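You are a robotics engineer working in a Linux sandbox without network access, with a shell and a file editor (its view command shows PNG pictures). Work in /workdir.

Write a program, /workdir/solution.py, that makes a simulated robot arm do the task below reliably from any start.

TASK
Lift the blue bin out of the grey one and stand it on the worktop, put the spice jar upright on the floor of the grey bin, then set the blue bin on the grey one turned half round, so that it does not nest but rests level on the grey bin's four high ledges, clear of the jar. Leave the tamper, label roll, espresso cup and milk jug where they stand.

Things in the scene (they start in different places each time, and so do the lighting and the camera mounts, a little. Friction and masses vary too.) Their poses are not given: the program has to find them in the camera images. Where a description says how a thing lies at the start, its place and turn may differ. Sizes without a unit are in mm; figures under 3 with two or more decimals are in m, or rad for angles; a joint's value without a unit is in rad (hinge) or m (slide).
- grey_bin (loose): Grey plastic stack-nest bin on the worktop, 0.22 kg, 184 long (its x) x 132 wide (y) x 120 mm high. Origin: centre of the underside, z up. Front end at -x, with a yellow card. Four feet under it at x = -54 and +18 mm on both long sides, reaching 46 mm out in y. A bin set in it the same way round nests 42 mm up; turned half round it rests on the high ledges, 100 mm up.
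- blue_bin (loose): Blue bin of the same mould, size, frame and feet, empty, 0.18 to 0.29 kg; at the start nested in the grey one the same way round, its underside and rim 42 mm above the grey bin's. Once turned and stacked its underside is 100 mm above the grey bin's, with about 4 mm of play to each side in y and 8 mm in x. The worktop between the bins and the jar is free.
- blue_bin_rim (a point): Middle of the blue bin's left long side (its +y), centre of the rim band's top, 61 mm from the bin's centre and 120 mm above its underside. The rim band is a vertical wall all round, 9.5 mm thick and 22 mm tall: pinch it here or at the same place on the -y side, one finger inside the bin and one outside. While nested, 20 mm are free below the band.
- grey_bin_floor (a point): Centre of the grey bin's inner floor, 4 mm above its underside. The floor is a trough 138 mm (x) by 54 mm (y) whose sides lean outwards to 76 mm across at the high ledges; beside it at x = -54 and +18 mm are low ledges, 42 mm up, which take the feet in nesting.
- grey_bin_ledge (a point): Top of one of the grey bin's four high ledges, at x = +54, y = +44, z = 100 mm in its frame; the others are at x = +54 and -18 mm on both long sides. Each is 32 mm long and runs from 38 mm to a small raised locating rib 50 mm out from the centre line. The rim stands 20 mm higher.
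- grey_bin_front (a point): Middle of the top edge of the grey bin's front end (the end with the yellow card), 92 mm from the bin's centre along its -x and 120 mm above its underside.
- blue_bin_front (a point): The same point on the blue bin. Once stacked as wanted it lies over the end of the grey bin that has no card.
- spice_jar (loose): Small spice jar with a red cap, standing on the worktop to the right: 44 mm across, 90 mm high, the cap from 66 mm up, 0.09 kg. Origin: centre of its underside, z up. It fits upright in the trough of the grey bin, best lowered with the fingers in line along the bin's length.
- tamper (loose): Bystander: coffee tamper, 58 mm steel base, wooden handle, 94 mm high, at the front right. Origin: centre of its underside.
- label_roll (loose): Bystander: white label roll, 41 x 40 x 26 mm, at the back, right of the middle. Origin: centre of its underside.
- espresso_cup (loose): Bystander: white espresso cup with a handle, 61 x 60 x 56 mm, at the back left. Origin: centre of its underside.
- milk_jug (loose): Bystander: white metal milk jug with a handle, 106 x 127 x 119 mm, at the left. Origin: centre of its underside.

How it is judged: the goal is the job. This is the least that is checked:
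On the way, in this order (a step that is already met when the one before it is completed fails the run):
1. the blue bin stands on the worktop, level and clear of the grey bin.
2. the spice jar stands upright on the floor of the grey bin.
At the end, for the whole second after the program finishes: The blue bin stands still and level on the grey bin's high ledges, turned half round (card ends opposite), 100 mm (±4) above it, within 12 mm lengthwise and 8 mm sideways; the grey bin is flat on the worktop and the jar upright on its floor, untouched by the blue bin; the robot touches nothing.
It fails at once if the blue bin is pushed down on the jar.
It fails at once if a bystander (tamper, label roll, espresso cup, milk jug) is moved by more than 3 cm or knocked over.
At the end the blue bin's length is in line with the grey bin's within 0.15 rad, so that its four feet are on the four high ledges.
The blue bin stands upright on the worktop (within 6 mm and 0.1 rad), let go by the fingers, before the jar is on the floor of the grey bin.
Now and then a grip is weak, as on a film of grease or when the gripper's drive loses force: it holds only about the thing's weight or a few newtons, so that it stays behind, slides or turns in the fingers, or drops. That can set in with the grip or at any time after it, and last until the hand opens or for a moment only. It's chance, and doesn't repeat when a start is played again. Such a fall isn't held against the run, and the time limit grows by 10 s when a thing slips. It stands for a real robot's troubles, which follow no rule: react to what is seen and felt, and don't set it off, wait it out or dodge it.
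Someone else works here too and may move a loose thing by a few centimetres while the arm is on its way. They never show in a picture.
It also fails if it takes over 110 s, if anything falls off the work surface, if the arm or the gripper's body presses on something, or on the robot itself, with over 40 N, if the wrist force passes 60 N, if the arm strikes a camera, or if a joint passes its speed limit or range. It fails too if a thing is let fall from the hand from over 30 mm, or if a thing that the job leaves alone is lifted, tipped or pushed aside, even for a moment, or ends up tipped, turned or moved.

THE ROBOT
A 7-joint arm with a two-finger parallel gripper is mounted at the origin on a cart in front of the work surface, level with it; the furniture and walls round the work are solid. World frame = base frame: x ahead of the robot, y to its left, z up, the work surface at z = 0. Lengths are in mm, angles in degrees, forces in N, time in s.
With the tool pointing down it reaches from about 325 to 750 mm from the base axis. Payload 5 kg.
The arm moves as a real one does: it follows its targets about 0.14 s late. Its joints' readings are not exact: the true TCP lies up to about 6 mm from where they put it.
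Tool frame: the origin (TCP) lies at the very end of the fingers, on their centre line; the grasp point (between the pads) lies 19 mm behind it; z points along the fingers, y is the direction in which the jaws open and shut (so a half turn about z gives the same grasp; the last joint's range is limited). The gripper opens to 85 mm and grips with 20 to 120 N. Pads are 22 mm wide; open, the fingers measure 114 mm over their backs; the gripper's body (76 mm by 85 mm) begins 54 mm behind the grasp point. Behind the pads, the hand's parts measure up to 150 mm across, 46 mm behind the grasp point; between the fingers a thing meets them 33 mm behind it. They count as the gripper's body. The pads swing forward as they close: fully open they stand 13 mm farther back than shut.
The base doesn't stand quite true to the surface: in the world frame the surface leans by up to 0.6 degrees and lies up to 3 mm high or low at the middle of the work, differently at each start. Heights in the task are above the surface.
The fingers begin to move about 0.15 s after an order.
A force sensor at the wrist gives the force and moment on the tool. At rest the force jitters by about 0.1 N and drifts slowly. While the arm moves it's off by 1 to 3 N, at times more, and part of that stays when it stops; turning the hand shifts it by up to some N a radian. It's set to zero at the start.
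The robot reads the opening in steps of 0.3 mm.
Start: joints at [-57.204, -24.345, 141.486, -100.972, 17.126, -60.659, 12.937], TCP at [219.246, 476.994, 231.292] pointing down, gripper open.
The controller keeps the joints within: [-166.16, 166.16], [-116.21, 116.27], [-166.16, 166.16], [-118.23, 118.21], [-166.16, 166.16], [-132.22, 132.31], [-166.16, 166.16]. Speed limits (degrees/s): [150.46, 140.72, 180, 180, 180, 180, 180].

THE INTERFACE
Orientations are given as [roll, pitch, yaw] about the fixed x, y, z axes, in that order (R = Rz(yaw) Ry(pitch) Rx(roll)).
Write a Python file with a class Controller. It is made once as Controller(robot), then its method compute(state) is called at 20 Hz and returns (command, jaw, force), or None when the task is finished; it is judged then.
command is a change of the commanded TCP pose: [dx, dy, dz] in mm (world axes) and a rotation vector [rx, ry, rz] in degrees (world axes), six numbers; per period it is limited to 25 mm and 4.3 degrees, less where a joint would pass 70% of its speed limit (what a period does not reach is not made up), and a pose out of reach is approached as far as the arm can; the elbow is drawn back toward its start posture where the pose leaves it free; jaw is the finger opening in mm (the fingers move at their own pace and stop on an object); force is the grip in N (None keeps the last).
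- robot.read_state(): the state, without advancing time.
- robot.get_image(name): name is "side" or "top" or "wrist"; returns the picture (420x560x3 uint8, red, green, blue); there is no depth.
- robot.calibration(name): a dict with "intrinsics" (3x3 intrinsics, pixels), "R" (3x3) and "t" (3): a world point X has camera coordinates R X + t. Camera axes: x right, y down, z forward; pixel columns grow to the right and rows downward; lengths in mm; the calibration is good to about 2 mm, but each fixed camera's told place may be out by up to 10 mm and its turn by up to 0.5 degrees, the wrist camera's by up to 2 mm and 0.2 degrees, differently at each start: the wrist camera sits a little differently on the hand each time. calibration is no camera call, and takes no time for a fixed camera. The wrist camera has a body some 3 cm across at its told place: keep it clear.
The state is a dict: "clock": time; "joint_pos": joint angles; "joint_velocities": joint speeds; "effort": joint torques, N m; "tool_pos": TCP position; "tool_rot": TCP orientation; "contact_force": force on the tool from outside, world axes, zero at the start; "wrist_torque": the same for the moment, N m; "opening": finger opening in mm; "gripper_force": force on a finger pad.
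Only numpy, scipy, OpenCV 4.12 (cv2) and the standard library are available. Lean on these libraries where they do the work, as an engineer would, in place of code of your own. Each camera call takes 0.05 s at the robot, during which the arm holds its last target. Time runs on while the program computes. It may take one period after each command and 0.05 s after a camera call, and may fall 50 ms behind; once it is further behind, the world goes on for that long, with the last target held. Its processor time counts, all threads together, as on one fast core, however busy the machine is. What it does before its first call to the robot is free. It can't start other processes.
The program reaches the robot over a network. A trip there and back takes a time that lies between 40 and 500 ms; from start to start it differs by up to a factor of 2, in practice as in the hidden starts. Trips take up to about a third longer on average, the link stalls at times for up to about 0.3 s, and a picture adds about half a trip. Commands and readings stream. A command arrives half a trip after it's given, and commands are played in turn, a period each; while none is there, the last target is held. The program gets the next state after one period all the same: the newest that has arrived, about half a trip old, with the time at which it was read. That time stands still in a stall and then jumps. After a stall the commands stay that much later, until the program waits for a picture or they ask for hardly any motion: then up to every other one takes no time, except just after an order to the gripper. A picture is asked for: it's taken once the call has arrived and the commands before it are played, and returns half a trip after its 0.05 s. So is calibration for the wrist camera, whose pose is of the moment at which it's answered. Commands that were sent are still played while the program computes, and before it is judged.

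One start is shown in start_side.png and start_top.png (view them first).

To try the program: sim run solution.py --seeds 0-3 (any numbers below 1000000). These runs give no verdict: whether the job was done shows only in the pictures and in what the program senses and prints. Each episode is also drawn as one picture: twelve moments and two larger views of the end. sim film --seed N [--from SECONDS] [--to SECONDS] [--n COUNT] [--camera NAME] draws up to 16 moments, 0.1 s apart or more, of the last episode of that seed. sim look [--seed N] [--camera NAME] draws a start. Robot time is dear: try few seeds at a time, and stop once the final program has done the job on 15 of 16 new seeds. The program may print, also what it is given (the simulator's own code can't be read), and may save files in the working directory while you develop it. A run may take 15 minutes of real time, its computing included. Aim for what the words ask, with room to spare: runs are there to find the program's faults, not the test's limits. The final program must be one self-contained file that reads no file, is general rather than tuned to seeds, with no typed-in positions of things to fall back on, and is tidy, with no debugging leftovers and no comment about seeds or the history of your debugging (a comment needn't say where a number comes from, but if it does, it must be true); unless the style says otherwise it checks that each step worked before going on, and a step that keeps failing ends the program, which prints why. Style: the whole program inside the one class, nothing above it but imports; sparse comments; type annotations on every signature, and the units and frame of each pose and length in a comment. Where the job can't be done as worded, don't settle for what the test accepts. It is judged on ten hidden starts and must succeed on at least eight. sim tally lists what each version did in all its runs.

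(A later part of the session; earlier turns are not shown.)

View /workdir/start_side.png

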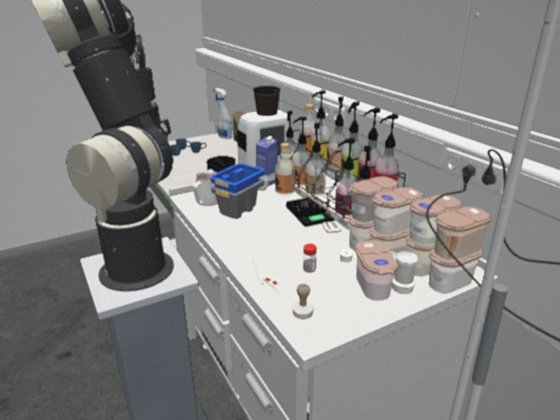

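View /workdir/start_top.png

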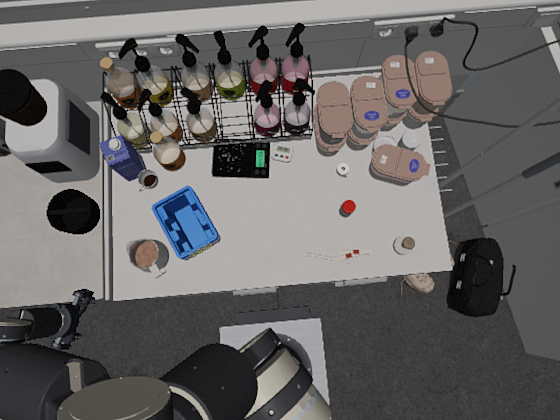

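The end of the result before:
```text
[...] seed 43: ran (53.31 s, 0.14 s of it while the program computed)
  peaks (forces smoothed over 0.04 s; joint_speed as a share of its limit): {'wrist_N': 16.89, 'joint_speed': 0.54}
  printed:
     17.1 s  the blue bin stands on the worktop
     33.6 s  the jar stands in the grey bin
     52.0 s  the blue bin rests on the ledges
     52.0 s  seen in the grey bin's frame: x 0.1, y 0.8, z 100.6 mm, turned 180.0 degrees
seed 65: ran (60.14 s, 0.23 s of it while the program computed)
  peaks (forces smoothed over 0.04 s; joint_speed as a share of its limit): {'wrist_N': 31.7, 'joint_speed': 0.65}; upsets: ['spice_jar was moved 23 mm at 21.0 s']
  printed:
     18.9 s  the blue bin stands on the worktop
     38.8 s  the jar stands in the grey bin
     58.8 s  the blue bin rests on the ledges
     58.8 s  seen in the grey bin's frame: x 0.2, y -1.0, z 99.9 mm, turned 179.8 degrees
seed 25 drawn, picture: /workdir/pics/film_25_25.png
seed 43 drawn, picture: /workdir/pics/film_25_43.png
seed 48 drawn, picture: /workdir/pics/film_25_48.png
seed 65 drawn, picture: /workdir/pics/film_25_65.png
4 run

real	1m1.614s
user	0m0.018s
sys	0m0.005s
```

View /workdir/pics/film_25_65.png

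View /workdir/pics/film_25_48.png

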